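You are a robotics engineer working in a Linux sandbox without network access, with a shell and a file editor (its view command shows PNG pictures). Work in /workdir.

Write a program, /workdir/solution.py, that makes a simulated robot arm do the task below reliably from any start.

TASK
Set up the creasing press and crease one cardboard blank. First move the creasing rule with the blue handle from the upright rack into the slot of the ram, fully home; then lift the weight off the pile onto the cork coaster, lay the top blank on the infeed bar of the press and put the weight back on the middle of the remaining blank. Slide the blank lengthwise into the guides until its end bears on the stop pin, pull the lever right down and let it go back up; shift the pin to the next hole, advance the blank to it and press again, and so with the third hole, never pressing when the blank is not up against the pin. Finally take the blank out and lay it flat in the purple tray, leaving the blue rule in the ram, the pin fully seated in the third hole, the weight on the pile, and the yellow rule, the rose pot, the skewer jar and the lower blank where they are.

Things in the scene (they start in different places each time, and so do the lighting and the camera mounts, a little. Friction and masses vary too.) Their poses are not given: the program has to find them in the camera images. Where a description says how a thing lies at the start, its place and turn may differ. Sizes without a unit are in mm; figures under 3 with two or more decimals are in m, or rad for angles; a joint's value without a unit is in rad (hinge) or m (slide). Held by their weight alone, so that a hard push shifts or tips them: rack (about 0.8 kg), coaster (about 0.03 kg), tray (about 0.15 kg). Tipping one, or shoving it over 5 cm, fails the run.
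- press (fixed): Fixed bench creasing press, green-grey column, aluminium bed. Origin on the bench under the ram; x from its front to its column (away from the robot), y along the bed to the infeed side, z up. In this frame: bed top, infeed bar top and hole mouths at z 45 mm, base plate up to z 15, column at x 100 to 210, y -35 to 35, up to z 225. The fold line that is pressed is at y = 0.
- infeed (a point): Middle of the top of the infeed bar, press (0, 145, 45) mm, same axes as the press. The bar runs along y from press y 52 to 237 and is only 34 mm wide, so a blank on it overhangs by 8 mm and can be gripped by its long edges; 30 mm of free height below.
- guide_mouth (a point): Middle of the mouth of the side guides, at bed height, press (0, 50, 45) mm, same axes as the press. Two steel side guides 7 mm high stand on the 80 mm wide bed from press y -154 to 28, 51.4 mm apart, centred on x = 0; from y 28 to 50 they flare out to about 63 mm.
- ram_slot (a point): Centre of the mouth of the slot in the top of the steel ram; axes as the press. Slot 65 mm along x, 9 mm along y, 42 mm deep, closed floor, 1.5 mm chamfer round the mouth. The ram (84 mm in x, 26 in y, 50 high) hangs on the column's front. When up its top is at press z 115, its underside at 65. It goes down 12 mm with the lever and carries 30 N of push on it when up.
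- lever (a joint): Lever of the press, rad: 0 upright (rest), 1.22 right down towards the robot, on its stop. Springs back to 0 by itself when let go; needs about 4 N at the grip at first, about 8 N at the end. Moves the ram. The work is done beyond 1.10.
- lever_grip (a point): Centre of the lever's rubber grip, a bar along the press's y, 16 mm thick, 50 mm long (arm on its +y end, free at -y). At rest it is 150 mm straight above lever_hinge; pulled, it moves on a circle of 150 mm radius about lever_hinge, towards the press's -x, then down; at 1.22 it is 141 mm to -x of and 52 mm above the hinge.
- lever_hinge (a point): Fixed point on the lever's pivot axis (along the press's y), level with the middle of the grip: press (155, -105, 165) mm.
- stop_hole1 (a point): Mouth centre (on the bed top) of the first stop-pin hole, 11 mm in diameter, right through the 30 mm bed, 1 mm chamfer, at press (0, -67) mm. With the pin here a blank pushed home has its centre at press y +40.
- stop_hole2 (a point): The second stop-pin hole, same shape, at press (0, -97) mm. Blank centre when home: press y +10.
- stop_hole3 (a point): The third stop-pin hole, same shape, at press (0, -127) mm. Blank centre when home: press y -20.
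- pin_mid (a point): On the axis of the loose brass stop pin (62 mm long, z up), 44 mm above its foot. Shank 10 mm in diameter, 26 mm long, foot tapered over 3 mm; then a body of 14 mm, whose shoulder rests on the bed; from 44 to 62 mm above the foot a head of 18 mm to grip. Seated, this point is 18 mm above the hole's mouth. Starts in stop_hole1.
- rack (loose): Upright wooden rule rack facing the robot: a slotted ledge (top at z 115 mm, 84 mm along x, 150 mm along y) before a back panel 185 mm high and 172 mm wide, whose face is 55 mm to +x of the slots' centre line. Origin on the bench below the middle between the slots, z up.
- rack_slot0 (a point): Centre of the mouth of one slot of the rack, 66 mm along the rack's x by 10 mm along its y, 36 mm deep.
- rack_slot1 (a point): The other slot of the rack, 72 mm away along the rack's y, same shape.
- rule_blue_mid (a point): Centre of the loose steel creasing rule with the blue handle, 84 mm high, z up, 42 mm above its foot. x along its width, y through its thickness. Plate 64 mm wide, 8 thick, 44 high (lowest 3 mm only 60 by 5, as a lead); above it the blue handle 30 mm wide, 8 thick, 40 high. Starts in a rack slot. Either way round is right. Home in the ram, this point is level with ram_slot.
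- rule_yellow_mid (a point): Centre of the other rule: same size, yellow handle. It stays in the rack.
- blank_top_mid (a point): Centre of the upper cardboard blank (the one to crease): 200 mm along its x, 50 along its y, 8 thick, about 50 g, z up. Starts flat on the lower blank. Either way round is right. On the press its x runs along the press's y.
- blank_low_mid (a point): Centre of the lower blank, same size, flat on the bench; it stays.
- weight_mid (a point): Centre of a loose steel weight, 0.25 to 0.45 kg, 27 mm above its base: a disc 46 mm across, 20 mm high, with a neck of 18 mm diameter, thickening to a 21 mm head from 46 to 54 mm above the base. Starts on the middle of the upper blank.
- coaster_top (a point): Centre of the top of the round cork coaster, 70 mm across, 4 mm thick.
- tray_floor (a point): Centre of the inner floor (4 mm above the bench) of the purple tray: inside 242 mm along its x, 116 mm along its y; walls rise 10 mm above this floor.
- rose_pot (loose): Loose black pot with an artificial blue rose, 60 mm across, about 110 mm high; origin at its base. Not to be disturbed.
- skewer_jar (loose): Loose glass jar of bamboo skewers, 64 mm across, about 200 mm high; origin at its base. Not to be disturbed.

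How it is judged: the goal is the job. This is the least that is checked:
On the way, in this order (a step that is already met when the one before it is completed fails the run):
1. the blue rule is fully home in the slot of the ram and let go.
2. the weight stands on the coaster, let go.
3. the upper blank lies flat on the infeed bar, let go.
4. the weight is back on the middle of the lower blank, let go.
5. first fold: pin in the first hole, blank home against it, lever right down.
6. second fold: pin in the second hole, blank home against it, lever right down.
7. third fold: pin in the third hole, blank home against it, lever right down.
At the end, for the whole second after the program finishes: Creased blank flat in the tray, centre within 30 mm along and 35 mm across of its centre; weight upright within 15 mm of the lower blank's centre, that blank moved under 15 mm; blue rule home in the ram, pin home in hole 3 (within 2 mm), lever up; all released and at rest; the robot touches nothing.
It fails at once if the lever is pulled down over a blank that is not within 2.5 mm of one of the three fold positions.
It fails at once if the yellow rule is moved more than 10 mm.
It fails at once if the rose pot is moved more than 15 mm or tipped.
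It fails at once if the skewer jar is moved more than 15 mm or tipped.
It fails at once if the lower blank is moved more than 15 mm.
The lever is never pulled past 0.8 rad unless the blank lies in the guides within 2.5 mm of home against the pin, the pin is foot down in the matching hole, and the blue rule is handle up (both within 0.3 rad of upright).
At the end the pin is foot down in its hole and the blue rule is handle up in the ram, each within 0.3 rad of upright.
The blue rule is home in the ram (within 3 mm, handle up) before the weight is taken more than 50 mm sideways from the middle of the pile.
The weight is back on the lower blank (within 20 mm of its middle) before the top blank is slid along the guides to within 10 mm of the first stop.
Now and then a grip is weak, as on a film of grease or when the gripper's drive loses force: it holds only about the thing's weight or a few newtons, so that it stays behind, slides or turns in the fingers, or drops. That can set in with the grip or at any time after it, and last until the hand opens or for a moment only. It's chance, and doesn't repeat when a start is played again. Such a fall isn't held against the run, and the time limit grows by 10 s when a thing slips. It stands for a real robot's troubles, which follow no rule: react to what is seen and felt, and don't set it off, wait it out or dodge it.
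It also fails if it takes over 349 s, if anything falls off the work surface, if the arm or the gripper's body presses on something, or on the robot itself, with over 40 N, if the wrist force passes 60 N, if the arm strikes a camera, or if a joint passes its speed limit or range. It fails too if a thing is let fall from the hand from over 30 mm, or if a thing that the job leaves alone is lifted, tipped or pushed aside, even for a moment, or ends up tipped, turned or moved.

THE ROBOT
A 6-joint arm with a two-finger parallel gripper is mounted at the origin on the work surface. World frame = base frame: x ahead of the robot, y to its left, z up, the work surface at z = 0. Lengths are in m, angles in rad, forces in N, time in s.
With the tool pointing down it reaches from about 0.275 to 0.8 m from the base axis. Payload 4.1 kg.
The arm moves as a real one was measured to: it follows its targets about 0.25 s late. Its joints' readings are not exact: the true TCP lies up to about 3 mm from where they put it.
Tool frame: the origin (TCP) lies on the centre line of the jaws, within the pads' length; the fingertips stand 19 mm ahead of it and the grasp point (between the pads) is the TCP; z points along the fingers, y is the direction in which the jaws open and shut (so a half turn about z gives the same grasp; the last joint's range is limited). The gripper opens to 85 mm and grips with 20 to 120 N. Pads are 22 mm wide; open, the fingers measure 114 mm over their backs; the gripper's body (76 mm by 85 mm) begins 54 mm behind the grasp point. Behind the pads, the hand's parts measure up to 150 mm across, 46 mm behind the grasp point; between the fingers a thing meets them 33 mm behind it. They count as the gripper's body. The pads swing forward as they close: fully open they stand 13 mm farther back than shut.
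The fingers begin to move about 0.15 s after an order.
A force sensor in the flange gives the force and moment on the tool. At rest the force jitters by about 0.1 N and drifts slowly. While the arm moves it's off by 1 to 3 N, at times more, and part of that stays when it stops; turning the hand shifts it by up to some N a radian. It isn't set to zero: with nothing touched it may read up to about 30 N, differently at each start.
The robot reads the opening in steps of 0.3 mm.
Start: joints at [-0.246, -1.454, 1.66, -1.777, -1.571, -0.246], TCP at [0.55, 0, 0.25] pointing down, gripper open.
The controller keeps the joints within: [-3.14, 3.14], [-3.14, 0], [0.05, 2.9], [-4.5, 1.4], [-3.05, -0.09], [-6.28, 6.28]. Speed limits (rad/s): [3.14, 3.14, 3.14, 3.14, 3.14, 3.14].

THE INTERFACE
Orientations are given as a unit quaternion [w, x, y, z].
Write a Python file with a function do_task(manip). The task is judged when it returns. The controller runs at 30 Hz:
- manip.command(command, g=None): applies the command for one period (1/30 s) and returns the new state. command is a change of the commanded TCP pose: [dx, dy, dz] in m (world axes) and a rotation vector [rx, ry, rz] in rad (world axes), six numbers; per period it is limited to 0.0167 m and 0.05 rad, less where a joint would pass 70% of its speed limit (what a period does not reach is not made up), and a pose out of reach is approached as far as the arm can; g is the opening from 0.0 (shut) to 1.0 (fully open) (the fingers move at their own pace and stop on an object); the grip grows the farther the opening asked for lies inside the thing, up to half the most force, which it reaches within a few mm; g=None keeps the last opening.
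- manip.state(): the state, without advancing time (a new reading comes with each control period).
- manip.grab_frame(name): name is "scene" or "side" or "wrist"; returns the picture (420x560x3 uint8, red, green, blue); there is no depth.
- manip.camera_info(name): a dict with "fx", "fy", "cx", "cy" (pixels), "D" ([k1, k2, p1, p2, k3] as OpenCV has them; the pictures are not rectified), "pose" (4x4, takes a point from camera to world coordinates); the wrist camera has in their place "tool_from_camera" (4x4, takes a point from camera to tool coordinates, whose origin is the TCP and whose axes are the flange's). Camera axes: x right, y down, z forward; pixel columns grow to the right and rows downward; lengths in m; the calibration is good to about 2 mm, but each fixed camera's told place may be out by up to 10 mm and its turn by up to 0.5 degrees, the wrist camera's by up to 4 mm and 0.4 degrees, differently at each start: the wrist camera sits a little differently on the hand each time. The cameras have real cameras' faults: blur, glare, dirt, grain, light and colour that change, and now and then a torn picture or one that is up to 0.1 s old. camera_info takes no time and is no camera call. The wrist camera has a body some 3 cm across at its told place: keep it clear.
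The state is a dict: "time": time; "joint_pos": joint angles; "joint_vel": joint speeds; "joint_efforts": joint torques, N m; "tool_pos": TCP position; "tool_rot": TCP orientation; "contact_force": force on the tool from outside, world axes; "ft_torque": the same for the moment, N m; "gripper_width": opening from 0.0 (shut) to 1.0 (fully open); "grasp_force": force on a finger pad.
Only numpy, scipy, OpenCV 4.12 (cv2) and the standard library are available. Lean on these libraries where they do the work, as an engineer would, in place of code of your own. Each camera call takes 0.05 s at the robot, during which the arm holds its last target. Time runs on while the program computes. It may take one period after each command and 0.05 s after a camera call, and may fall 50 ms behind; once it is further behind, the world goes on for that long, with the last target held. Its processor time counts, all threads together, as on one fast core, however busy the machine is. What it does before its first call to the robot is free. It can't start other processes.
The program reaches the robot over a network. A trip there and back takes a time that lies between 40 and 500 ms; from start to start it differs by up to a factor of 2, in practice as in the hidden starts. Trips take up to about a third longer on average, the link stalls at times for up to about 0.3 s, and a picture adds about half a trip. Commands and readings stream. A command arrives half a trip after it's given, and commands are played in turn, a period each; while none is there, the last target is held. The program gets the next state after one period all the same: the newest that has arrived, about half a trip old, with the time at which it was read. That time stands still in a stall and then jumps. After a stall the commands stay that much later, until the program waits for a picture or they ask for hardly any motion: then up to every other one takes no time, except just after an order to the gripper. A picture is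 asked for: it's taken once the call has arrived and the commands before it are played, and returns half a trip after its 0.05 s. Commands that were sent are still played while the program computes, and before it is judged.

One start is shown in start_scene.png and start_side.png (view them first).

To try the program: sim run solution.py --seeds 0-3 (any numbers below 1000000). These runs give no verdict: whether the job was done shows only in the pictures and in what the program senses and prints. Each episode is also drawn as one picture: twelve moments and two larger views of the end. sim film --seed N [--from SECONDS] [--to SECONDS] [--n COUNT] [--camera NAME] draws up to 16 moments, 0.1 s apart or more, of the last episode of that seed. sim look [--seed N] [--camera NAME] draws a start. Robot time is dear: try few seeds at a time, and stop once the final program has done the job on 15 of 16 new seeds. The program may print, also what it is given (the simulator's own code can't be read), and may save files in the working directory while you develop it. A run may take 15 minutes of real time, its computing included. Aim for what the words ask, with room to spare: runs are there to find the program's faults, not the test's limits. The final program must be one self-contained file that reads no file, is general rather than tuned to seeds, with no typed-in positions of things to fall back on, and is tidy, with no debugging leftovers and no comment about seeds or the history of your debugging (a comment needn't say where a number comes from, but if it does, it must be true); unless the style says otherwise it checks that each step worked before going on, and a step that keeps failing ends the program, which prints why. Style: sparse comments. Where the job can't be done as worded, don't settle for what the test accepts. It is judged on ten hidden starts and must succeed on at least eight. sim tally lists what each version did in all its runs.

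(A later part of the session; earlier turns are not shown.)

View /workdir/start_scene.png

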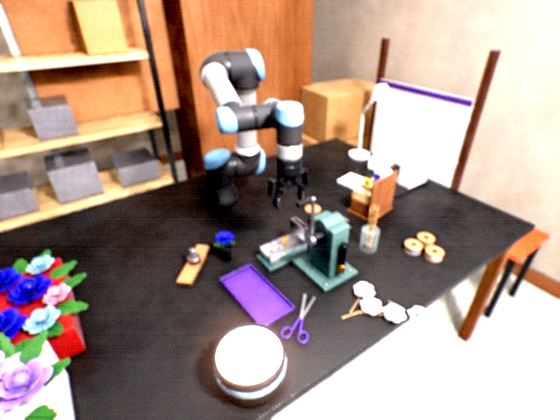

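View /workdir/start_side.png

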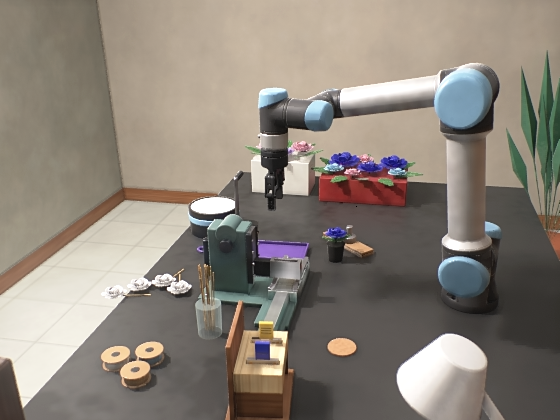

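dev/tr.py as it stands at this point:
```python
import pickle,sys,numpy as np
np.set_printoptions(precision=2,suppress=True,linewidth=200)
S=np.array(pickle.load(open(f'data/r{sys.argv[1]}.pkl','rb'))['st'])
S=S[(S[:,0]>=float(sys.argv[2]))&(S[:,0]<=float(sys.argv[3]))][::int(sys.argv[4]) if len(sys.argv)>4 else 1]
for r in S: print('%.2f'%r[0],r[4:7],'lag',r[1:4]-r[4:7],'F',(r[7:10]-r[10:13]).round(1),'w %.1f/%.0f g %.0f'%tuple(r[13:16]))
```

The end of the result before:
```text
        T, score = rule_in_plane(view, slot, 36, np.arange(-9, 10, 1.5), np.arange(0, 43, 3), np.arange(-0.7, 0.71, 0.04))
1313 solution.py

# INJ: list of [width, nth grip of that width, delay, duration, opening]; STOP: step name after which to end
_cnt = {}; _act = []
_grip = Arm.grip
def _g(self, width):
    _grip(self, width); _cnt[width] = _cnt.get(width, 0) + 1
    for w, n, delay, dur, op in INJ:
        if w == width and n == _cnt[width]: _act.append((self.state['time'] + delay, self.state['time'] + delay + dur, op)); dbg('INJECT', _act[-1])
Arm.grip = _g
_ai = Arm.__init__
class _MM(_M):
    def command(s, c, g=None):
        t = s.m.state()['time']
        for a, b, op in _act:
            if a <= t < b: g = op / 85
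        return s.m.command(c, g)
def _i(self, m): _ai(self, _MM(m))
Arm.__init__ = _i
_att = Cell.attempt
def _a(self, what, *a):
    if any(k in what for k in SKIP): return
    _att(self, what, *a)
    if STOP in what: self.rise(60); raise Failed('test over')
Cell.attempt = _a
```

```bash
cd /workdir && . dev/fn.sh; inj 16 '[[8,1,2.6,.1,8.6]]' rule '[]'; inj 17 '[[50,1,1.3,.6,64]]' infeed '["rule"]'
```

```text
seed 16: ran (170.76 s, 10.8 s of it while the program computed)
  peaks (forces smoothed over 0.04 s; joint_speed as a share of its limit): {'wrist_N': 53.46, 'joint_speed': 0.53}
  printed:
      24.9 z error -1.37
      24.9 rack [382.5 270. ] 0.24 0.69
      24.9 rose [ 405. -100.] 0.0 0.87
      24.9 pile [ 580.  -347.5] 0.28 0.92
      24.9 coaster [522.5 320. ] 0.0 0.93
      30.3 rack [376.32 274.23  -1.22] 1.0 [ 42.55 -56.37]
      33.1 INJECT (35.725, 35.825, 8.6)
    36 s, put the blue rule in the ram: it slipped out of the fingers
      39.0   rule [ 2.  -1.2  0.   0. ] 0.04
      39.0   rule [0.   0.4  0.   0.66] 0.42
      39.0 standing 0.42 -36.49
      41.8   rule [2.  1.2 0.  0. ] 0.14
      41.8   rule [ 7.5   0.4  42.    0.18] 0.41
      41.8 standing 0.41 1.66
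      46.4 fallen [249.1  154.86  -1.22] -1.66 0.88
      64.7 fallen [211.35 266.33  -1.22] -1.06 0.84
      91.0 insert [0. 0.] (0, 0) False -4.45 [ 0.11 -5.26  1.32]
      91.0 caught 3.99
    104 s, put the blue rule in the ram: felt no surface where one should be
     105.7   rule [ 2.  -0.4  0.   0. ] 0.13
     105.7   rule [ 7.5  -0.4  15.    0.18] 0.43
     105.7 standing 0.43 1.54
     108.3   rule [ 2.  -1.2  0.   0. ] 0.06
     108.3   rule [-4.5 -0.4  9.   0.7] 0.4
     108.3 standing 0.4 -38.91
     112.7 fallen [ 511.15 -155.6    43.78] -2.08 0.48
     125.8 fallen [ 508.   -155.     43.78] -2.02 0.51
    126 s, put the blue rule in the ram: cannot find it lying flat anywhere
     127.4   rule [ 1.75 -1.2   0.    0.  ] 0.16
     127.4   rule [ 7.5   0.4  42.    0.18] 0.42
     127.4 standing 0.42 1.35
     130.0   rule [ 2.  -1.2  0.   0. ] 0.08
     130.0   rule [ 1.5  -0.4  12.    0.22] 0.38
     130.0 standing 0.38 -38.8
     134.3 fallen [ 509.15 -155.6    43.78] -2.02 0.49
     147.4 fallen [ 508.   -155.     43.78] -2.02 0.48
    147 s, put the blue rule in the ram: cannot find it lying flat anywhere
     148.9   rule [ 1.75 -0.8   0.    0.  ] 0.15
     148.9   rule [ 7.5   0.4  42.    0.18] 0.42
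     148.9 standing 0.42 1.24
     151.6   rule [ 2.  -1.2  0.   0. ] 0.07
     151.6   rule [-4.5  -0.4   9.    0.66] 0.39
     151.6 standing 0.39 -38.77
     156.0 fallen [ 509.15 -155.6    43.78] -2.02 0.49
     169.1 fallen [ 508.   -155.     43.78] -2.02 0.52
    169 s, put the blue rule in the ram: cannot find it lying flat anywhere
    gave up: could not put the blue rule in the ram
seed 16 drawn, picture: /workdir/pics/film_42_16.png
1 run
seed 17: ran (100.45 s, 4.33 s of it while the program computed)
  peaks (forces smoothed over 0.04 s; joint_speed as a share of its limit): {'wrist_N': 22.99, 'joint_speed': 0.5}
  printed:
      25.9 z error -1.38
      25.9 rack [487.5 437.5] 0.0 0.77
      25.9 rose [ 377.5 -135. ] 0.0 0.86
      25.9 pile [ 402.5 -467.5] 3.0 0.93
      25.9 coaster [397.5 232.5] 0.0 0.94
      32.1 weight [ 394.9  -468.8    14.74] [-7.6 -1.3  0. ] 0.76
      32.1 grasp [0. 0.] 73.0 73.0
      48.3 weight down True [ 0.15  0.03 45.76]
      50.6 weight [399.6  233.6    2.74] [2.1 1.1 0. ] 0.69
      53.9 blank [ 402.05 -470.42    6.74] [0.03 2.95 0.  ] -0.0 1.0
      53.9 grasp [0. 0.] 72.99 68.64
      59.2 top -0.26
      65.1 INJECT (66.4083, 67.00829999999999, 64)
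    67 s: the grip went weak
    67 s, lay the blank on the infeed bar: it slipped out of the fingers
      70.6 stray blank [ 374.69 -303.17    2.74] 0.04 0.41
      74.0   fit [ 381.1  -302.04   -7.11] [ 0.02 -0.02  1.  ] 0.47
      75.7 blank [ 402.39 -470.79    6.74] [-0.39  0.32  0.  ] -0.02 1.0
      75.7 grasp [0. 0.] 72.94 68.66
      79.8 top -0.26
      95.3 blank down True [-0.01  0.12 18.46]
      97.8 blank [493.51  99.44  43.72] [-1.07  0.99  0.  ] 0.0 1.0
    gave up: test over
seed 17 drawn, picture: /workdir/pics/film_43_17.png
1 run
```

```bash
cd /workdir && sim film --seed 16 --from 66 --to 104 --n 16 --camera side; python3 dev/tr.py 16 64 104 15
```

View /workdir/pics/film_42_16.png

```text
picture: /workdir/pics/part_2_16.png
64.00 [211.26 324.37 132.4 ] lag [ -2.13  -2.39 -13.93] F [-0.3 -0.2  0.3] w 85.0/85 g 0
64.50 [209.16 322.02 118.73] lag [-0.03 -0.05 -0.26] F [ 0.  -0.3  1.6] w 85.0/85 g 0
65.15 [211.82 308.66 106.79] lag [  7.65 -29.26 -25.33] F [-0.3  0.4  2.7] w 50.0/44 g 0
65.64 [222.29 253.98  57.08] lag [  8.3  -20.39 -15.43] F [-1.6 -0.6  0.4] w 44.0/44 g 0
66.15 [230.34 234.07  40.35] lag [ 0.24 -0.48 -8.57] F [-1.4  1.1  2.2] w 44.0/44 g 0
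66.65 [230.56 233.59  32.09] lag [ 0.02 -0.   -0.31] F [-1.3  0.6  1.7] w 44.0/44 g 0
67.15 [230.58 233.59  31.37] lag [ 0.01  0.   -1.18] F [-0.   0.9  0.3] w 44.0/44 g 0
67.65 [230.57 233.59  29.31] lag [ 0.02  0.   -1.2 ] F [ 0.  -0.4  0.2] w 44.0/44 g 0
68.15 [230.57 233.59  27.29] lag [ 0.01  0.   -1.2 ] F [-0.3  0.4  0. ] w 44.0/44 g 0
68.65 [230.56 233.59  25.26] lag [ 0.02 -0.   -1.21] F [ 0.2  0.7 -0.4] w 44.0/44 g 0
69.15 [230.57 233.59  23.24] lag [ 0.01  0.   -1.21] F [-0.2  0.7 -0.1] w 44.0/44 g 0
69.65 [230.57 233.59  21.21] lag [ 0.02  0.   -1.2 ] F [-0.7  0.5  0.3] w 44.0/44 g 0
70.15 [230.57 233.59  19.19] lag [ 0.02  0.   -1.2 ] F [-0.2 -0.2 -0.2] w 44.0/44 g 0
70.65 [230.57 233.59  17.17] lag [ 0.02  0.   -1.21] F [-0.4 -0.1  0.3] w 44.0/44 g 0
71.15 [230.6  233.64  16.92] lag [-0.02 -0.05 -0.09] F [-2.5 -2.7 10.7] w 44.0/44 g 6
71.65 [230.57 233.59  18.5 ] lag [0.02 0.   0.27] F [-1.   0.3  0. ] w 44.0/44 g 0
72.15 [230.57 233.59  18.76] lag [0.02 0.   0.01] F [ 0.1  0.1 -0. ] w 32.2/20 g 0
72.64 [230.58 233.61  19.22] lag [ 0.   -0.02 12.33] F [ 0.7 -0.5 -0.8] w 27.4/20 g 59
73.35 [230.58 233.55  43.09] lag [0.01 0.04 2.35] F [ 0.1  0.1 -1.7] w 27.4/20 g 59
73.85 [230.89 233.48  67.28] lag [-0.31  0.11 41.49] F [ 0.   0.6 -1.9] w 27.4/20 g 59
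74.35 [231.46 233.39 138.64] lag [-0.87  0.2  45.12] F [ 0.4  0.5 -2.1] w 25.8/20 g 59
74.85 [231.34 233.42 213.69] lag [-0.75  0.17 42.8 ] F [ 0.3  0.4 -1.9] w 25.8/20 g 59
75.35 [232.27 231.67 263.51] lag [ 23.67 -29.01   3.43] F [-0.1 -0.1 -2.1] w 25.8/20 g 59
75.85 [294.45 155.53 264.58] lag [ 56.57 -68.89   2.35] F [-0.7 -0.6 -0.9] w 25.8/20 g 59
76.34 [387.17  41.21 264.48] lag [ 58.93 -70.59   2.45] F [-0.7  0.5 -1.8] w 25.8/20 g 59
76.85 [481.82 -74.34 265.79] lag [ 27.75 -32.49   1.14] F [ 2.1 -2.2 -1.2] w 25.8/20 g 59
77.34 [ 508.93 -105.92  259.21] lag [  0.64  -0.91 -44.21] F [ 0.5  0.3 -0.3] w 25.8/20 g 59
77.85 [ 509.62 -106.79  205.71] lag [-0.05 -0.04 -3.54] F [ 0.6 -0.7 -1.2] w 25.8/20 g 59
78.35 [ 509.51 -106.78  201.94] lag [ 0.06 -0.04 -1.17] F [ 0.4 -0.  -1.2] w 25.8/20 g 59
78.84 [ 509.51 -106.78  200.65] lag [ 0.07 -0.05 -1.48] F [0.  0.1 0.3] w 25.8/20 g 59
79.34 [ 509.5  -106.78  198.36] lag [ 0.07 -0.05 -1.38] F [ 0.1  0.4 -0.2] w 25.8/20 g 59
79.85 [ 509.5  -106.78  195.81] lag [ 0.07 -0.05 -1.34] F [-0.2  0.3  0.4] w 25.8/20 g 59
80.35 [ 509.5  -106.78  193.3 ] lag [ 0.07 -0.05 -1.34] F [ 0.5  0.2 -0.3] w 25.8/20 g 59
80.84 [ 509.5  -106.78  190.83] lag [ 0.07 -0.05 -1.37] F [-0.4  0.3  0.5] w 25.8/20 g 59
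81.35 [ 509.5  -106.78  188.29] lag [ 0.07 -0.05 -1.34] F [0.6 0.6 0.2] w 25.8/20 g 59
81.85 [ 509.49 -106.8   186.15] lag [ 0.09 -0.02 -1.11] F [0.2 0.7 0.4] w 25.8/20 g 60
82.35 [ 509.5  -106.81  184.  ] lag [ 0.07 -0.02 -1.34] F [-0.3  0.2 -0.5] w 25.8/20 g 60
82.85 [ 509.5  -106.82  181.53] lag [ 0.08 -0.01 -1.33] F [-0.4 -0.4  0.9] w 25.8/20 g 60
83.35 [ 509.5  -106.82  179.09] lag [ 0.07 -0.   -1.34] F [0.3 0.4 0.4] w 25.8/20 g 60
83.85 [ 509.5  -106.84  176.67] lag [ 0.07  0.01 -1.35] F [-0.4 -0.7  0.4] w 25.8/20 g 60
84.35 [ 509.5  -106.85  174.25] lag [ 0.07  0.02 -1.34] F [-0.2 -0.5  0.1] w 25.8/20 g 60
84.85 [ 509.5  -106.86  171.86] lag [ 0.07  0.03 -1.34] F [ 0.2 -0.2  0.2] w 25.8/20 g 60
85.35 [ 509.5  -106.88  169.5 ] lag [ 0.07  0.05 -1.34] F [ 0.1 -0.6  0.7] w 25.8/20 g 61
85.85 [ 509.5  -106.9   167.16] lag [ 0.07  0.07 -1.35] F [-0.2 -1.3  1. ] w 25.8/20 g 61
86.35 [ 509.5  -106.91  164.85] lag [ 0.07  0.09 -1.35] F [ 0.1 -0.4  0.9] w 25.8/20 g 61
86.85 [ 509.5  -106.94  162.58] lag [ 0.07  0.11 -1.34] F [ 0.6 -1.3  0.9] w 25.8/20 g 61
87.35 [ 509.51 -106.97  160.36] lag [ 0.06  0.14 -1.35] F [ 0.2 -1.3  1.2] w 25.8/20 g 61
87.85 [ 509.52 -107.    158.2 ] lag [ 0.06  0.16 -1.36] F [-0.  -1.6  1.8] w 25.8/20 g 61
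88.34 [ 509.52 -107.07  156.14] lag [ 0.05  0.19 -1.4 ] F [ 0.1 -2.1  1.9] w 25.8/20 g 62
88.85 [ 509.52 -107.16  154.07] lag [ 0.05  0.22 -1.37] F [-0.2 -2.8  1.8] w 25.8/20 g 62
89.35 [ 509.53 -107.28  152.12] lag [ 0.05  0.24 -1.37] F [ 0.1 -3.1  2.1] w 25.8/20 g 62
89.85 [ 509.55 -107.43  150.25] lag [ 0.03  0.27 -1.38] F [ 0.2 -4.2  2.6] w 25.8/20 g 62
90.35 [ 509.57 -107.62  148.48] lag [ 0.03  0.3  -1.39] F [ 0.3 -4.6  2.9] w 25.8/20 g 62
90.85 [ 509.56 -107.81  147.05] lag [0.03 0.39 0.41] F [ 0.2 -5.1  1.7] w 25.8/20 g 62
91.35 [ 509.55 -107.45  147.43] lag [0.04 0.03 0.03] F [ 0.1 -0.2  1.1] w 45.5/46 g 0
91.85 [ 509.49 -107.43  154.21] lag [ 0.1   0.   42.37] F [ 0.2 -0.3  0.6] w 45.9/46 g 0
92.35 [ 509.66 -107.75  195.99] lag [-0.16 -2.5   4.21] F [0.6 1.2 1.5] w 29.0/0 g 0
92.85 [ 508.59 -113.5   199.98] lag [ 0.74 -2.8   5.41] F [ 2.1 -1.5  0.6] w 0.0/0 g 0
93.35 [ 509.7  -119.27  206.26] lag [-0.54 -2.84  4.13] F [ 3.9 -2.3  1.3] w 0.0/0 g 0
93.85 [ 509.28 -122.51  210.52] lag [-0.13 -0.09  0.29] F [ 4.6 -2.5  0.9] w 0.0/0 g 0
94.35 [ 509.11 -122.6   210.8 ] lag [ 0.03 -0.   -1.18] F [ 0.2 -0.1 -0.1] w 0.0/0 g 0
94.85 [ 509.11 -122.6   208.84] lag [ 0.03  0.   -1.34] F [-0.1  0.2 -0.1] w 0.0/0 g 0
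95.34 [ 509.11 -122.61  206.62] lag [ 0.03  0.   -1.39] F [-0.4  0.5 -1.1] w 0.0/0 g 0
95.85 [ 509.11 -122.6   204.33] lag [ 0.03 -0.   -1.34] F [ 0.1  0.2 -0.1] w 0.0/0 g 0
96.35 [ 509.12 -122.6   202.07] lag [ 0.03 -0.   -1.34] F [-0.1 -0.1  0.1] w 0.0/0 g 0
96.85 [ 509.11 -122.6   199.82] lag [ 0.04 -0.01 -1.35] F [ 0.3  0.3 -0.3] w 0.0/0 g 0
97.35 [ 509.11 -122.61  197.57] lag [ 0.03  0.   -1.36] F [-0.5  0.1  0.2] w 0.0/0 g 0
97.85 [ 509.11 -122.61  195.94] lag [ 0.04  0.   -1.45] F [-0.2  0.3 -0.2] w 0.0/0 g 0
98.35 [ 509.11 -122.6   193.94] lag [ 0.03 -0.   -1.35] F [0.3 0.4 0.3] w 0.0/0 g 0
98.85 [ 509.11 -122.6   191.74] lag [ 0.03  0.   -1.35] F [ 0.3 -0.  -0. ] w 0.0/0 g 0
99.35 [ 509.11 -122.6   189.54] lag [ 0.03  0.   -1.36] F [ 0.2  0.  -0.5] w 0.0/0 g 0
99.85 [ 509.11 -122.6   187.34] lag [ 0.03 -0.01 -1.35] F [-0.2  0.8  0.3] w 0.0/0 g 0
100.35 [ 509.11 -122.6   185.14] lag [ 0.03  0.   -1.36] F [ 0.2 -0.1  0.1] w 0.0/0 g 0
100.85 [ 509.11 -122.6   182.94] lag [ 0.03  0.   -1.35] F [ 0.3 -0.3 -0.5] w 0.0/0 g 0
101.35 [ 509.11 -122.6   180.74] lag [ 0.03  0.   -1.36] F [0.2 0.7 0.5] w 0.0/0 g 0
101.85 [ 509.11 -122.6   178.53] lag [ 0.04 -0.01 -1.35] F [-0.5  0.   0. ] w 0.0/0 g 0
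102.34 [ 509.11 -122.6   176.36] lag [ 0.04 -0.01 -1.39] F [ 0.2 -0.  -0.1] w 0.0/0 g 0
102.85 [ 509.1  -122.6   174.12] lag [ 0.04 -0.   -1.35] F [ 0.6 -0.2  0.1] w 0.0/0 g 0
103.35 [ 509.11 -122.6   171.93] lag [ 0.03 -0.   -1.35] F [-0.1  0.1 -0.3] w 0.0/0 g 0
103.85 [ 509.1  -122.59  170.19] lag [ 0.05 -0.01  0.56] F [-0.1  0.8  0.4] w 0.0/0 g 0
```

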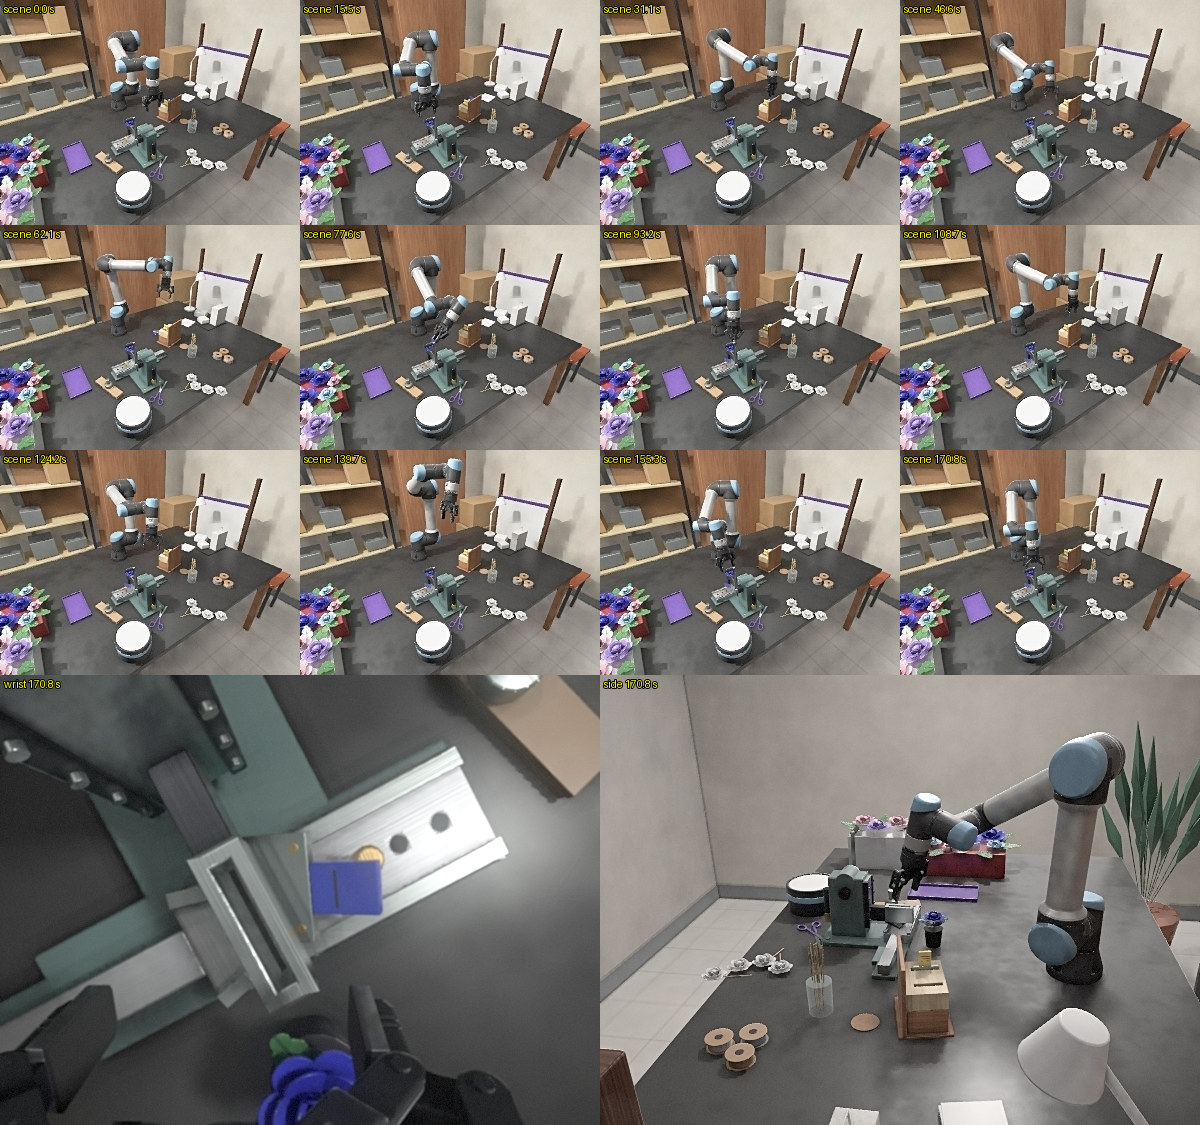

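```bash
cd /workdir && cat dev/tr.py; python3 dev/tr.py 16 0 170 1 | awk '{print}' | python3 -c "
import sys,re
for l in sys.stdin:
    m=re.search(r'F \[(.*?)\]',l); f=[float(x) for x in m[1].split()]
    if max(map(abs,f))>13: print(l,end='')
" | head -40; sim film --seed 16 --from 69 --to 92 --n 16 --camera wrist
```

View /workdir/pics/part_2_16.png

```text
import pickle,sys,numpy as np
np.set_printoptions(precision=2,suppress=True,linewidth=200)
S=np.array(pickle.load(open(f'data/r{sys.argv[1]}.pkl','rb'))['st'])
S=S[(S[:,0]>=float(sys.argv[2]))&(S[:,0]<=float(sys.argv[3]))][::int(sys.argv[4]) if len(sys.argv)>4 else 1]
for r in S: print('%.2f'%r[0],r[4:7],'lag',r[1:4]-r[4:7],'F',(r[7:10]-r[10:13]).round(1),'w %.1f/%.0f g %.0f'%tuple(r[13:16]))
24.53 [511.98 -22.68  62.63] lag [-0.06  0.01  0.75] F [-6.7  1.6 14. ] w -0.0/0 g 7
24.57 [512.   -22.68  62.6 ] lag [-0.08  0.02  0.78] F [-8.5  2.1 16.9] w -0.0/0 g 9
24.60 [512.01 -22.68  62.58] lag [-0.09  0.01  0.02] F [-9.6  2.1 19.2] w -0.0/0 g 10
24.63 [512.02 -22.69  62.6 ] lag [-0.09  0.02  0.01] F [-9.2  2.1 18.7] w -0.0/0 g 9
24.67 [511.99 -22.67  62.64] lag [-0.07  0.01 -0.04] F [-6.9  1.5 13.3] w -0.0/0 g 7
52.08 [247.5  133.78  16.18] lag [-0.07  0.01 -0.79] F [-9.4 -0.5 20.8] w 44.0/44 g 11
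52.12 [247.55 133.78  16.13] lag [-0.12  0.01  0.74] F [-13.4  -1.   30.7] w 44.0/44 g 16
52.15 [247.59 133.78  16.08] lag [-0.16  0.01  0.79] F [-18.4  -1.1  40.5] w 44.0/44 g 20
52.17 [247.62 133.78  16.04] lag [-0.19  0.02  0.09] F [-21.5  -1.4  47.4] w 44.0/44 g 24
52.22 [247.67 133.78  16.06] lag [-0.24  0.02  0.07] F [-24.   -1.6  52.8] w 44.0/44 g 27
52.25 [247.63 133.79  16.1 ] lag [-0.19  0.01  0.03] F [-20.8  -1.5  43.7] w 44.0/44 g 22
52.28 [247.57 133.79  16.16] lag [-0.14  0.   -0.03] F [-15.7  -1.4  31.9] w 44.0/44 g 16
52.32 [247.54 133.79  16.19] lag [-0.1   0.   -0.06] F [-12.2  -1.3  25.4] w 44.0/44 g 13
52.35 [247.52 133.79  16.21] lag [-0.09  0.   -0.08] F [-10.9  -1.   21.8] w 44.0/44 g 11
52.38 [247.5  133.79  16.22] lag [-0.07 -0.   -0.09] F [-9.8 -0.8 19.5] w 44.0/44 g 10
52.42 [247.51 133.79  16.24] lag [-0.08  0.   -0.11] F [-8.7 -0.6 18.1] w 44.0/44 g 9
52.45 [247.52 133.79  16.25] lag [-0.09  0.   -0.12] F [-8.1 -0.6 16.9] w 44.0/44 g 9
52.48 [247.51 133.79  16.25] lag [-0.08  0.   -0.12] F [-7.7 -0.5 16. ] w 44.0/44 g 8
52.52 [247.52 133.79  16.26] lag [-0.09 -0.    0.54] F [-7.3 -0.5 15.5] w 44.0/44 g 8
52.55 [247.52 133.79  16.26] lag [-0.09  0.    1.37] F [-7.2 -0.4 15. ] w 44.0/44 g 8
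52.58 [247.51 133.79  16.26] lag [-0.08  0.    2.21] F [-7.1 -0.1 14.6] w 44.0/44 g 8
52.62 [247.51 133.79  16.27] lag [-0.08  0.    2.36] F [-6.3 -0.5 13.6] w 44.0/44 g 7
53.55 [247.62 133.79  18.75] lag [-0.19  0.01 -0.12] F [-1.4  0.3 24.6] w 28.0/20 g 60
59.68 [222.16 248.3   18.71] lag [-0.31 -0.16  0.79] F [-1.2 -1.1 14. ] w 27.7/20 g 61
59.72 [222.28 248.35  18.67] lag [-0.44 -0.21  0.82] F [-2.  -1.4 17. ] w 27.7/20 g 61
59.75 [222.41 248.41  18.65] lag [-0.56 -0.27  0.08] F [-2.3 -1.  19.6] w 27.7/20 g 61
59.78 [222.49 248.45  18.65] lag [-0.64 -0.31  0.07] F [-2.5 -0.9 19.3] w 27.7/20 g 61
70.75 [230.61 233.64  16.87] lag [-0.03 -0.05 -0.75] F [-2.2 -3.6 13.6] w 44.0/44 g 7
70.78 [230.63 233.66  16.79] lag [-0.05 -0.07  0.75] F [-2.8 -5.1 18.8] w 44.0/44 g 10
70.82 [230.66 233.67  16.72] lag [-0.07 -0.08  0.83] F [-3.6 -6.6 23.9] w 44.0/44 g 12
70.85 [230.68 233.69  16.65] lag [-0.09 -0.1   0.18] F [-4.6 -8.2 28.9] w 44.0/44 g 15
70.88 [230.7  233.69  16.63] lag [-0.11 -0.1   0.2 ] F [-4.9 -9.  30.4] w 44.0/44 g 15
70.92 [230.66 233.69  16.69] lag [-0.07 -0.1   0.14] F [-4.8 -7.8 25.9] w 44.0/44 g 13
70.94 [230.65 233.68  16.75] lag [-0.06 -0.08  0.07] F [-4.7 -6.2 21.6] w 44.0/44 g 11
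70.98 [230.63 233.66  16.83] lag [-0.04 -0.07  0.  ] F [-3.8 -4.8 16.8] w 44.0/44 g 9
71.02 [230.62 233.65  16.86] lag [-0.03 -0.06 -0.03] F [-3.4 -3.7 14.6] w 44.0/44 g 7
71.05 [230.61 233.64  16.88] lag [-0.02 -0.05 -0.05] F [-3.2 -3.5 13.2] w 44.0/44 g 7
72.18 [230.62 233.64  18.81] lag [-0.03 -0.05 -0.05] F [ 0.  -2.2 17.8] w 27.7/20 g 55
picture: /workdir/pics/part_3_16.png
```

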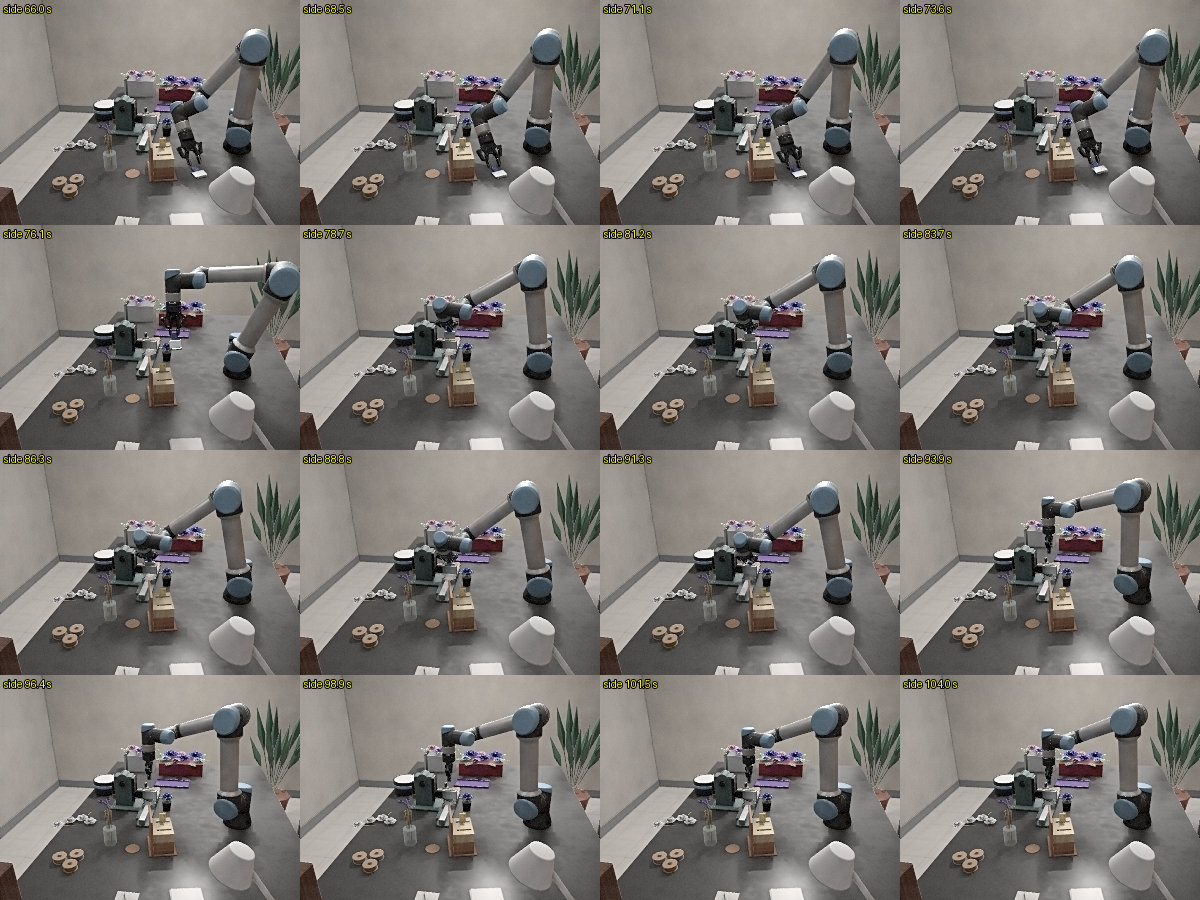

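View /workdir/pics/part_3_16.png

```bash
cd /workdir && python3 dev/tr.py 16 51.7 53.9 1; python3 dev/tr.py 16 72 74.6 3; grep -n -A12 "fallen \[" data/all_out.txt | grep -e insert -e fallen | head -40
```

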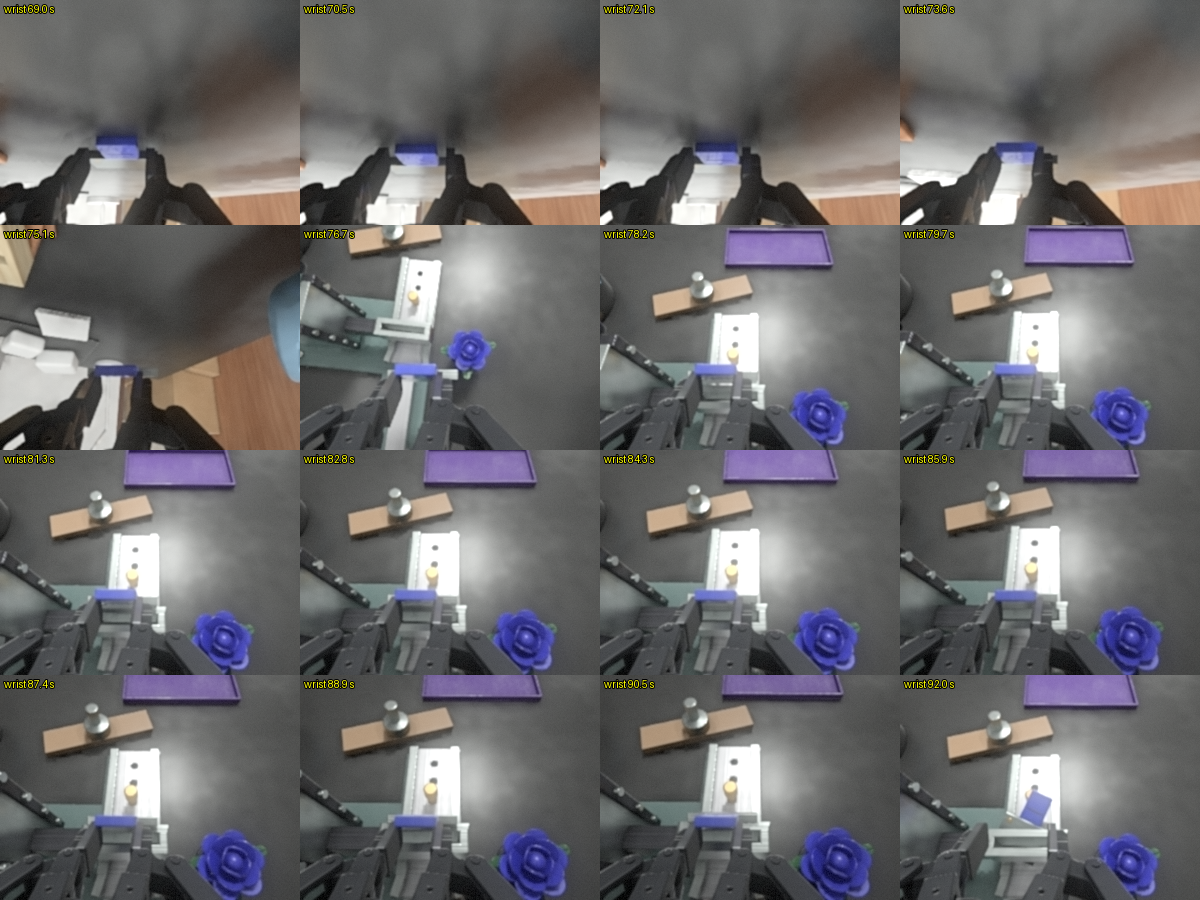

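```text
51.72 [247.43 133.79  17.59] lag [ 0.01  0.   -1.22] F [-0.3  0.1 -0.3] w 44.0/44 g 0
51.75 [247.43 133.79  17.46] lag [ 0.    0.   -1.22] F [ 0.2  0.3 -0.6] w 44.0/44 g 0
51.78 [247.42 133.79  17.32] lag [ 0.01  0.   -1.21] F [ 0.2  0.1 -0.7] w 44.0/44 g 0
51.82 [247.42 133.79  17.18] lag [ 0.02  0.   -1.21] F [-0.2  0.3 -0.5] w 44.0/44 g 0
51.85 [247.42 133.79  17.04] lag [ 0.01  0.   -1.22] F [-0.1  0.6 -0.2] w 44.0/44 g 0
51.88 [247.42 133.79  16.91] lag [ 0.01 -0.   -1.22] F [-0.   0.2 -0.8] w 44.0/44 g 0
51.91 [247.42 133.79  16.81] lag [ 0.01  0.   -1.25] F [-0.1  0.3 -0.3] w 44.0/44 g 0
51.95 [247.42 133.79  16.63] lag [ 0.01 -0.   -1.18] F [-0.1  0.1 -0.6] w 44.0/44 g 0
51.98 [247.42 133.79  16.5 ] lag [ 0.01  0.   -1.22] F [-0.3  0.  -0.3] w 44.0/44 g 0
52.02 [247.42 133.79  16.36] lag [ 0.01  0.   -1.22] F [-0.3  0.2 -0.2] w 44.0/44 g 0
52.05 [247.45 133.79  16.25] lag [-0.02  0.   -1.24] F [-4.  -0.1  9.6] w 44.0/44 g 5
52.08 [247.5  133.78  16.18] lag [-0.07  0.01 -0.79] F [-9.4 -0.5 20.8] w 44.0/44 g 11
52.12 [247.55 133.78  16.13] lag [-0.12  0.01  0.74] F [-13.4  -1.   30.7] w 44.0/44 g 16
52.15 [247.59 133.78  16.08] lag [-0.16  0.01  0.79] F [-18.4  -1.1  40.5] w 44.0/44 g 20
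52.17 [247.62 133.78  16.04] lag [-0.19  0.02  0.09] F [-21.5  -1.4  47.4] w 44.0/44 g 24
52.22 [247.67 133.78  16.06] lag [-0.24  0.02  0.07] F [-24.   -1.6  52.8] w 44.0/44 g 27
52.25 [247.63 133.79  16.1 ] lag [-0.19  0.01  0.03] F [-20.8  -1.5  43.7] w 44.0/44 g 22
52.28 [247.57 133.79  16.16] lag [-0.14  0.   -0.03] F [-15.7  -1.4  31.9] w 44.0/44 g 16
52.32 [247.54 133.79  16.19] lag [-0.1   0.   -0.06] F [-12.2  -1.3  25.4] w 44.0/44 g 13
52.35 [247.52 133.79  16.21] lag [-0.09  0.   -0.08] F [-10.9  -1.   21.8] w 44.0/44 g 11
52.38 [247.5  133.79  16.22] lag [-0.07 -0.   -0.09] F [-9.8 -0.8 19.5] w 44.0/44 g 10
52.42 [247.51 133.79  16.24] lag [-0.08  0.   -0.11] F [-8.7 -0.6 18.1] w 44.0/44 g 9
52.45 [247.52 133.79  16.25] lag [-0.09  0.   -0.12] F [-8.1 -0.6 16.9] w 44.0/44 g 9
52.48 [247.51 133.79  16.25] lag [-0.08  0.   -0.12] F [-7.7 -0.5 16. ] w 44.0/44 g 8
52.52 [247.52 133.79  16.26] lag [-0.09 -0.    0.54] F [-7.3 -0.5 15.5] w 44.0/44 g 8
52.55 [247.52 133.79  16.26] lag [-0.09  0.    1.37] F [-7.2 -0.4 15. ] w 44.0/44 g 8
52.58 [247.51 133.79  16.26] lag [-0.08  0.    2.21] F [-7.1 -0.1 14.6] w 44.0/44 g 8
52.62 [247.51 133.79  16.27] lag [-0.08  0.    2.36] F [-6.3 -0.5 13.6] w 44.0/44 g 7
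52.65 [247.45 133.79  16.3 ] lag [-0.02 -0.    2.34] F [-4.1  0.3  7. ] w 44.0/44 g 4
52.68 [247.42 133.8   16.4 ] lag [ 0.01 -0.    2.23] F [-0.2  0.1 -0.5] w 44.0/44 g 0
52.72 [247.41 133.8   16.61] lag [ 0.03 -0.    2.03] F [-0.2 -0.  -0.5] w 44.0/44 g 0
52.74 [247.4  133.8   16.81] lag [ 0.03 -0.01  1.82] F [-0.7  0.1 -0.4] w 44.0/44 g 0
52.78 [247.42 133.79  17.18] lag [ 0.01 -0.    1.45] F [-0.5  0.5 -0.1] w 44.0/44 g 0
52.82 [247.42 133.79  17.45] lag [ 0.01 -0.    1.18] F [-0.4  0.3 -0. ] w 44.0/44 g 0
52.85 [247.43 133.8   17.68] lag [ 0.   -0.01  0.95] F [-0.5 -0.2 -0.3] w 44.0/44 g 0
52.88 [247.44 133.79  17.88] lag [-0.01 -0.    0.75] F [-0.3 -0.  -0.4] w 44.0/44 g 0
52.91 [247.44 133.79  18.  ] lag [-0.01  0.    0.63] F [-0.1 -0.  -0.5] w 44.0/44 g 0
52.95 [247.43 133.79  18.17] lag [-0.   -0.    0.47] F [-0.2  0.2 -0.7] w 44.0/44 g 0
52.98 [247.44 133.79  18.27] lag [-0.01 -0.    0.36] F [-0.3 -0.3 -0.5] w 44.0/44 g 0
53.02 [247.43 133.79  18.35] lag [-0.    0.    0.28] F [-0.4  0.1 -0.4] w 44.0/44 g 0
53.05 [247.43 133.79  18.41] lag [ 0.   -0.    0.22] F [-0.2 -0.3 -0.5] w 44.0/44 g 0
53.08 [247.43 133.79  18.46] lag [0.   0.   0.17] F [-0.4 -0.3 -0.5] w 44.0/44 g 0
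53.12 [247.43 133.79  18.5 ] lag [-0.    0.    0.13] F [-0.3  0.1 -0.3] w 44.0/44 g 0
53.15 [247.44 133.79  18.53] lag [-0.01  0.    0.1 ] F [-0.3  0.1 -0.6] w 44.0/44 g 0
53.18 [247.44 133.79  18.56] lag [-0.01  0.    0.07] F [-0.4  0.3 -0.4] w 44.0/44 g 0
53.22 [247.43 133.79  18.57] lag [0.   0.   0.06] F [-0.3  0.3 -0.4] w 44.0/44 g 0
53.25 [247.42 133.79  18.58] lag [0.01 0.   0.05] F [0.1 0.3 0.1] w 44.0/20 g 0
53.28 [247.42 133.79  18.59] lag [0.01 0.   0.04] F [-0.5  0.4 -0.1] w 44.0/20 g 0
53.32 [247.42 133.79  18.6 ] lag [0.01 0.   0.03] F [-0.3  0.3  0.1] w 44.0/20 g 0
53.35 [247.42 133.79  18.6 ] lag [0.01 0.   0.03] F [-0.1  0.2 -0.1] w 44.0/20 g 0
53.38 [247.42 133.79  18.61] lag [0.01 0.   0.02] F [-0.3  0.2 -0.1] w 44.0/20 g 0
53.42 [247.42 133.79  18.61] lag [0.01 0.   0.02] F [-0.2  0.4  0.3] w 44.0/20 g 0
53.45 [247.43 133.79  18.62] lag [ 0.   -0.    0.01] F [ 0.   0.2 -0. ] w 41.7/20 g 0
53.48 [247.42 133.79  18.62] lag [0.01 0.   0.02] F [0.1 0.2 0.1] w 36.9/20 g 0
53.52 [247.42 133.79  18.62] lag [0.01 0.   0.01] F [-0.   0.2  0.1] w 32.2/20 g 0
53.55 [247.62 133.79  18.75] lag [-0.19  0.01 -0.12] F [-1.4  0.3 24.6] w 28.0/20 g 60
53.58 [247.88 133.8   18.92] lag [-0.45 -0.   -0.29] F [-0.9  0.2  7.9] w 27.7/20 g 59
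53.62 [247.87 133.8   18.92] lag [-0.44 -0.   -0.29] F [-0.3  0.4  7.7] w 27.7/20 g 59
53.65 [247.87 133.8   18.92] lag [-0.44 -0.   -0.29] F [-0.4  0.5  7.5] w 27.7/20 g 59
53.68 [247.87 133.8   18.92] lag [-0.44 -0.   -0.29] F [-0.2  0.4  7.3] w 27.7/20 g 59
53.72 [247.87 133.79  18.92] lag [-0.44 -0.   -0.29] F [-0.4  0.2  7.6] w 27.7/20 g 59
53.75 [247.87 133.8   18.92] lag [-0.44 -0.   -0.29] F [-0.3  0.5  7.4] w 27.7/20 g 59
53.78 [247.87 133.8   18.92] lag [-0.44 -0.   -0.29] F [-0.5  0.4  7.5] w 27.7/20 g 59
53.82 [247.86 133.8   18.92] lag [-0.43 -0.    0.2 ] F [-0.6  0.5  7.2] w 27.7/20 g 59
53.85 [247.87 133.8   18.92] lag [-0.44 -0.    1.16] F [-0.4  0.3  7.4] w 27.7/20 g 59
53.88 [247.87 133.79  18.92] lag [-0.44 -0.    2.6 ] F [-0.7  0.5  7.4] w 27.7/20 g 59
72.02 [230.57 233.59  18.75] lag [0.02 0.   0.02] F [-0.1 -0.  -0.3] w 44.0/20 g 0
72.12 [230.57 233.59  18.76] lag [0.02 0.   0.01] F [-0.2  0.1 -0.2] w 36.9/20 g 0
72.22 [230.72 233.71  18.92] lag [-0.13 -0.12 -0.15] F [-0.5 -1.   9.5] w 27.4/20 g 59
72.32 [230.72 233.7   18.93] lag [-0.13 -0.11 -0.16] F [-0.3 -0.8  9. ] w 27.4/20 g 59
72.41 [230.71 233.71  18.93] lag [-0.13 -0.12 -0.17] F [-0.3 -0.6  8.9] w 27.4/20 g 59
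72.52 [230.72 233.7   18.93] lag [-0.13 -0.11  2.73] F [-0.1 -0.9  9. ] w 27.4/20 g 59
72.62 [230.65 233.66  19.07] lag [-0.06 -0.07  9.7 ] F [ 0.2 -0.2 -0.5] w 27.4/20 g 59
72.72 [230.5  233.56  20.55] lag [ 0.09  0.03 16.55] F [ 0.6  0.4 -2.2] w 27.4/20 g 59
72.82 [230.51 233.55  24.62] lag [ 0.07  0.04 17.93] F [-0.4  0.4 -2.9] w 27.4/20 g 59
72.92 [230.63 233.54  30.53] lag [-0.04  0.05 13.24] F [ 0.3 -0.  -2.1] w 27.4/20 g 59
73.01 [230.72 233.53  35.78] lag [-0.13  0.06  7.99] F [ 0.6  0.4 -1.2] w 27.4/20 g 59
73.32 [230.59 233.55  42.9 ] lag [-0.    0.04  1.43] F [ 0.4 -0.1 -1.5] w 27.4/20 g 59
73.42 [230.56 233.56  43.36] lag [0.02 0.03 5.96] F [ 0.3  0.  -1.9] w 27.4/20 g 59
73.51 [230.52 233.56  44.01] lag [ 0.07  0.03 15.31] F [ 0.1  0.3 -2. ] w 27.4/20 g 59
73.62 [230.48 233.56  47.  ] lag [ 0.1   0.03 26.77] F [ 0.2 -0.5 -2.6] w 27.4/20 g 59
73.72 [230.56 233.54  53.32] lag [ 0.03  0.05 35.45] F [ 0.5  0.6 -2.7] w 27.4/20 g 59
73.82 [230.8  233.5   63.33] lag [-0.21  0.09 40.44] F [ 0.2  0.5 -1.4] w 27.4/20 g 59
73.92 [231.07 233.46  75.79] lag [-0.48  0.13 42.98] F [-0.3  0.3 -1.9] w 27.4/20 g 59
74.02 [231.27 233.42  89.58] lag [-0.68  0.17 44.19] F [ 0.2 -0.3 -1.6] w 27.4/20 g 59
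74.12 [231.39 233.43 104.03] lag [-0.8   0.16 44.74] F [ 0.1 -0.3 -0.2] w 27.4/20 g 51
74.22 [231.44 233.39 118.76] lag [-0.85  0.2  45.01] F [ 0.7  0.  -2.8] w 25.8/20 g 59
74.32 [231.45 233.39 133.66] lag [-0.87  0.2  45.11] F [-0.3  0.2 -1.9] w 25.8/20 g 59
74.42 [231.45 233.39 148.63] lag [-0.86  0.2  45.14] F [-0.2  0.1 -1.3] w 25.8/20 g 59
74.52 [231.43 233.4  163.63] lag [-0.85  0.19 45.14] F [-0.2  0.4 -1.9] w 25.8/20 g 59
500:      46.0 fallen [452.31 129.62  -1.53] -0.94 0.88
509:      55.2 fallen [452.11 129.1   -1.53] -0.94 0.88
518:      64.5 fallen [452.11 129.1   -1.53] -0.94 0.88
527:      73.8 fallen [452.11 129.1   -1.53] -0.94 0.89
585:      46.0 fallen [452.29 129.61  -1.53] -0.94 0.89
594:      61.6 fallen [451.11 129.09  -1.53] -0.94 0.88
596:      78.9 fallen [386.85 164.56  -1.53] 2.64 0.88
597-      98.0 insert [0. 0.] (0, 0) True 37.65 [0.17 0.19 4.87]
599-     101.6 insert [-0.85  0.  ] (0, 0) True 37.5 [-0.44  0.57  6.07]
601-     113.2 insert [-1.7  0. ] (0, 0) True -0.49 [ 0.85 -0.08  6.18]
622:      44.6 fallen [ 431.64 -180.06   43.98] -1.54 0.86
623-      67.7 insert [0. 0.] (0, 0) True 0.97 [-2.57 -0.23  8.76]
1353:      46.4 fallen [249.1  154.86  -1.22] -1.66 0.88
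1354:      64.7 fallen [211.35 266.33  -1.22] -1.06 0.84
1355-      91.0 insert [0. 0.] (0, 0) False -4.45 [ 0.11 -5.26  1.32]
1364:     112.7 fallen [ 511.15 -155.6    43.78] -2.08 0.48
1365:     125.8 fallen [ 508.   -155.     43.78] -2.02 0.51
1373:     134.3 fallen [ 509.15 -155.6    43.78] -2.02 0.49
1374:     147.4 fallen [ 508.   -155.     43.78] -2.02 0.48
1382:     156.0 fallen [ 509.15 -155.6    43.78] -2.02 0.49
1383:     169.1 fallen [ 508.   -155.     43.78] -2.02 0.52
```

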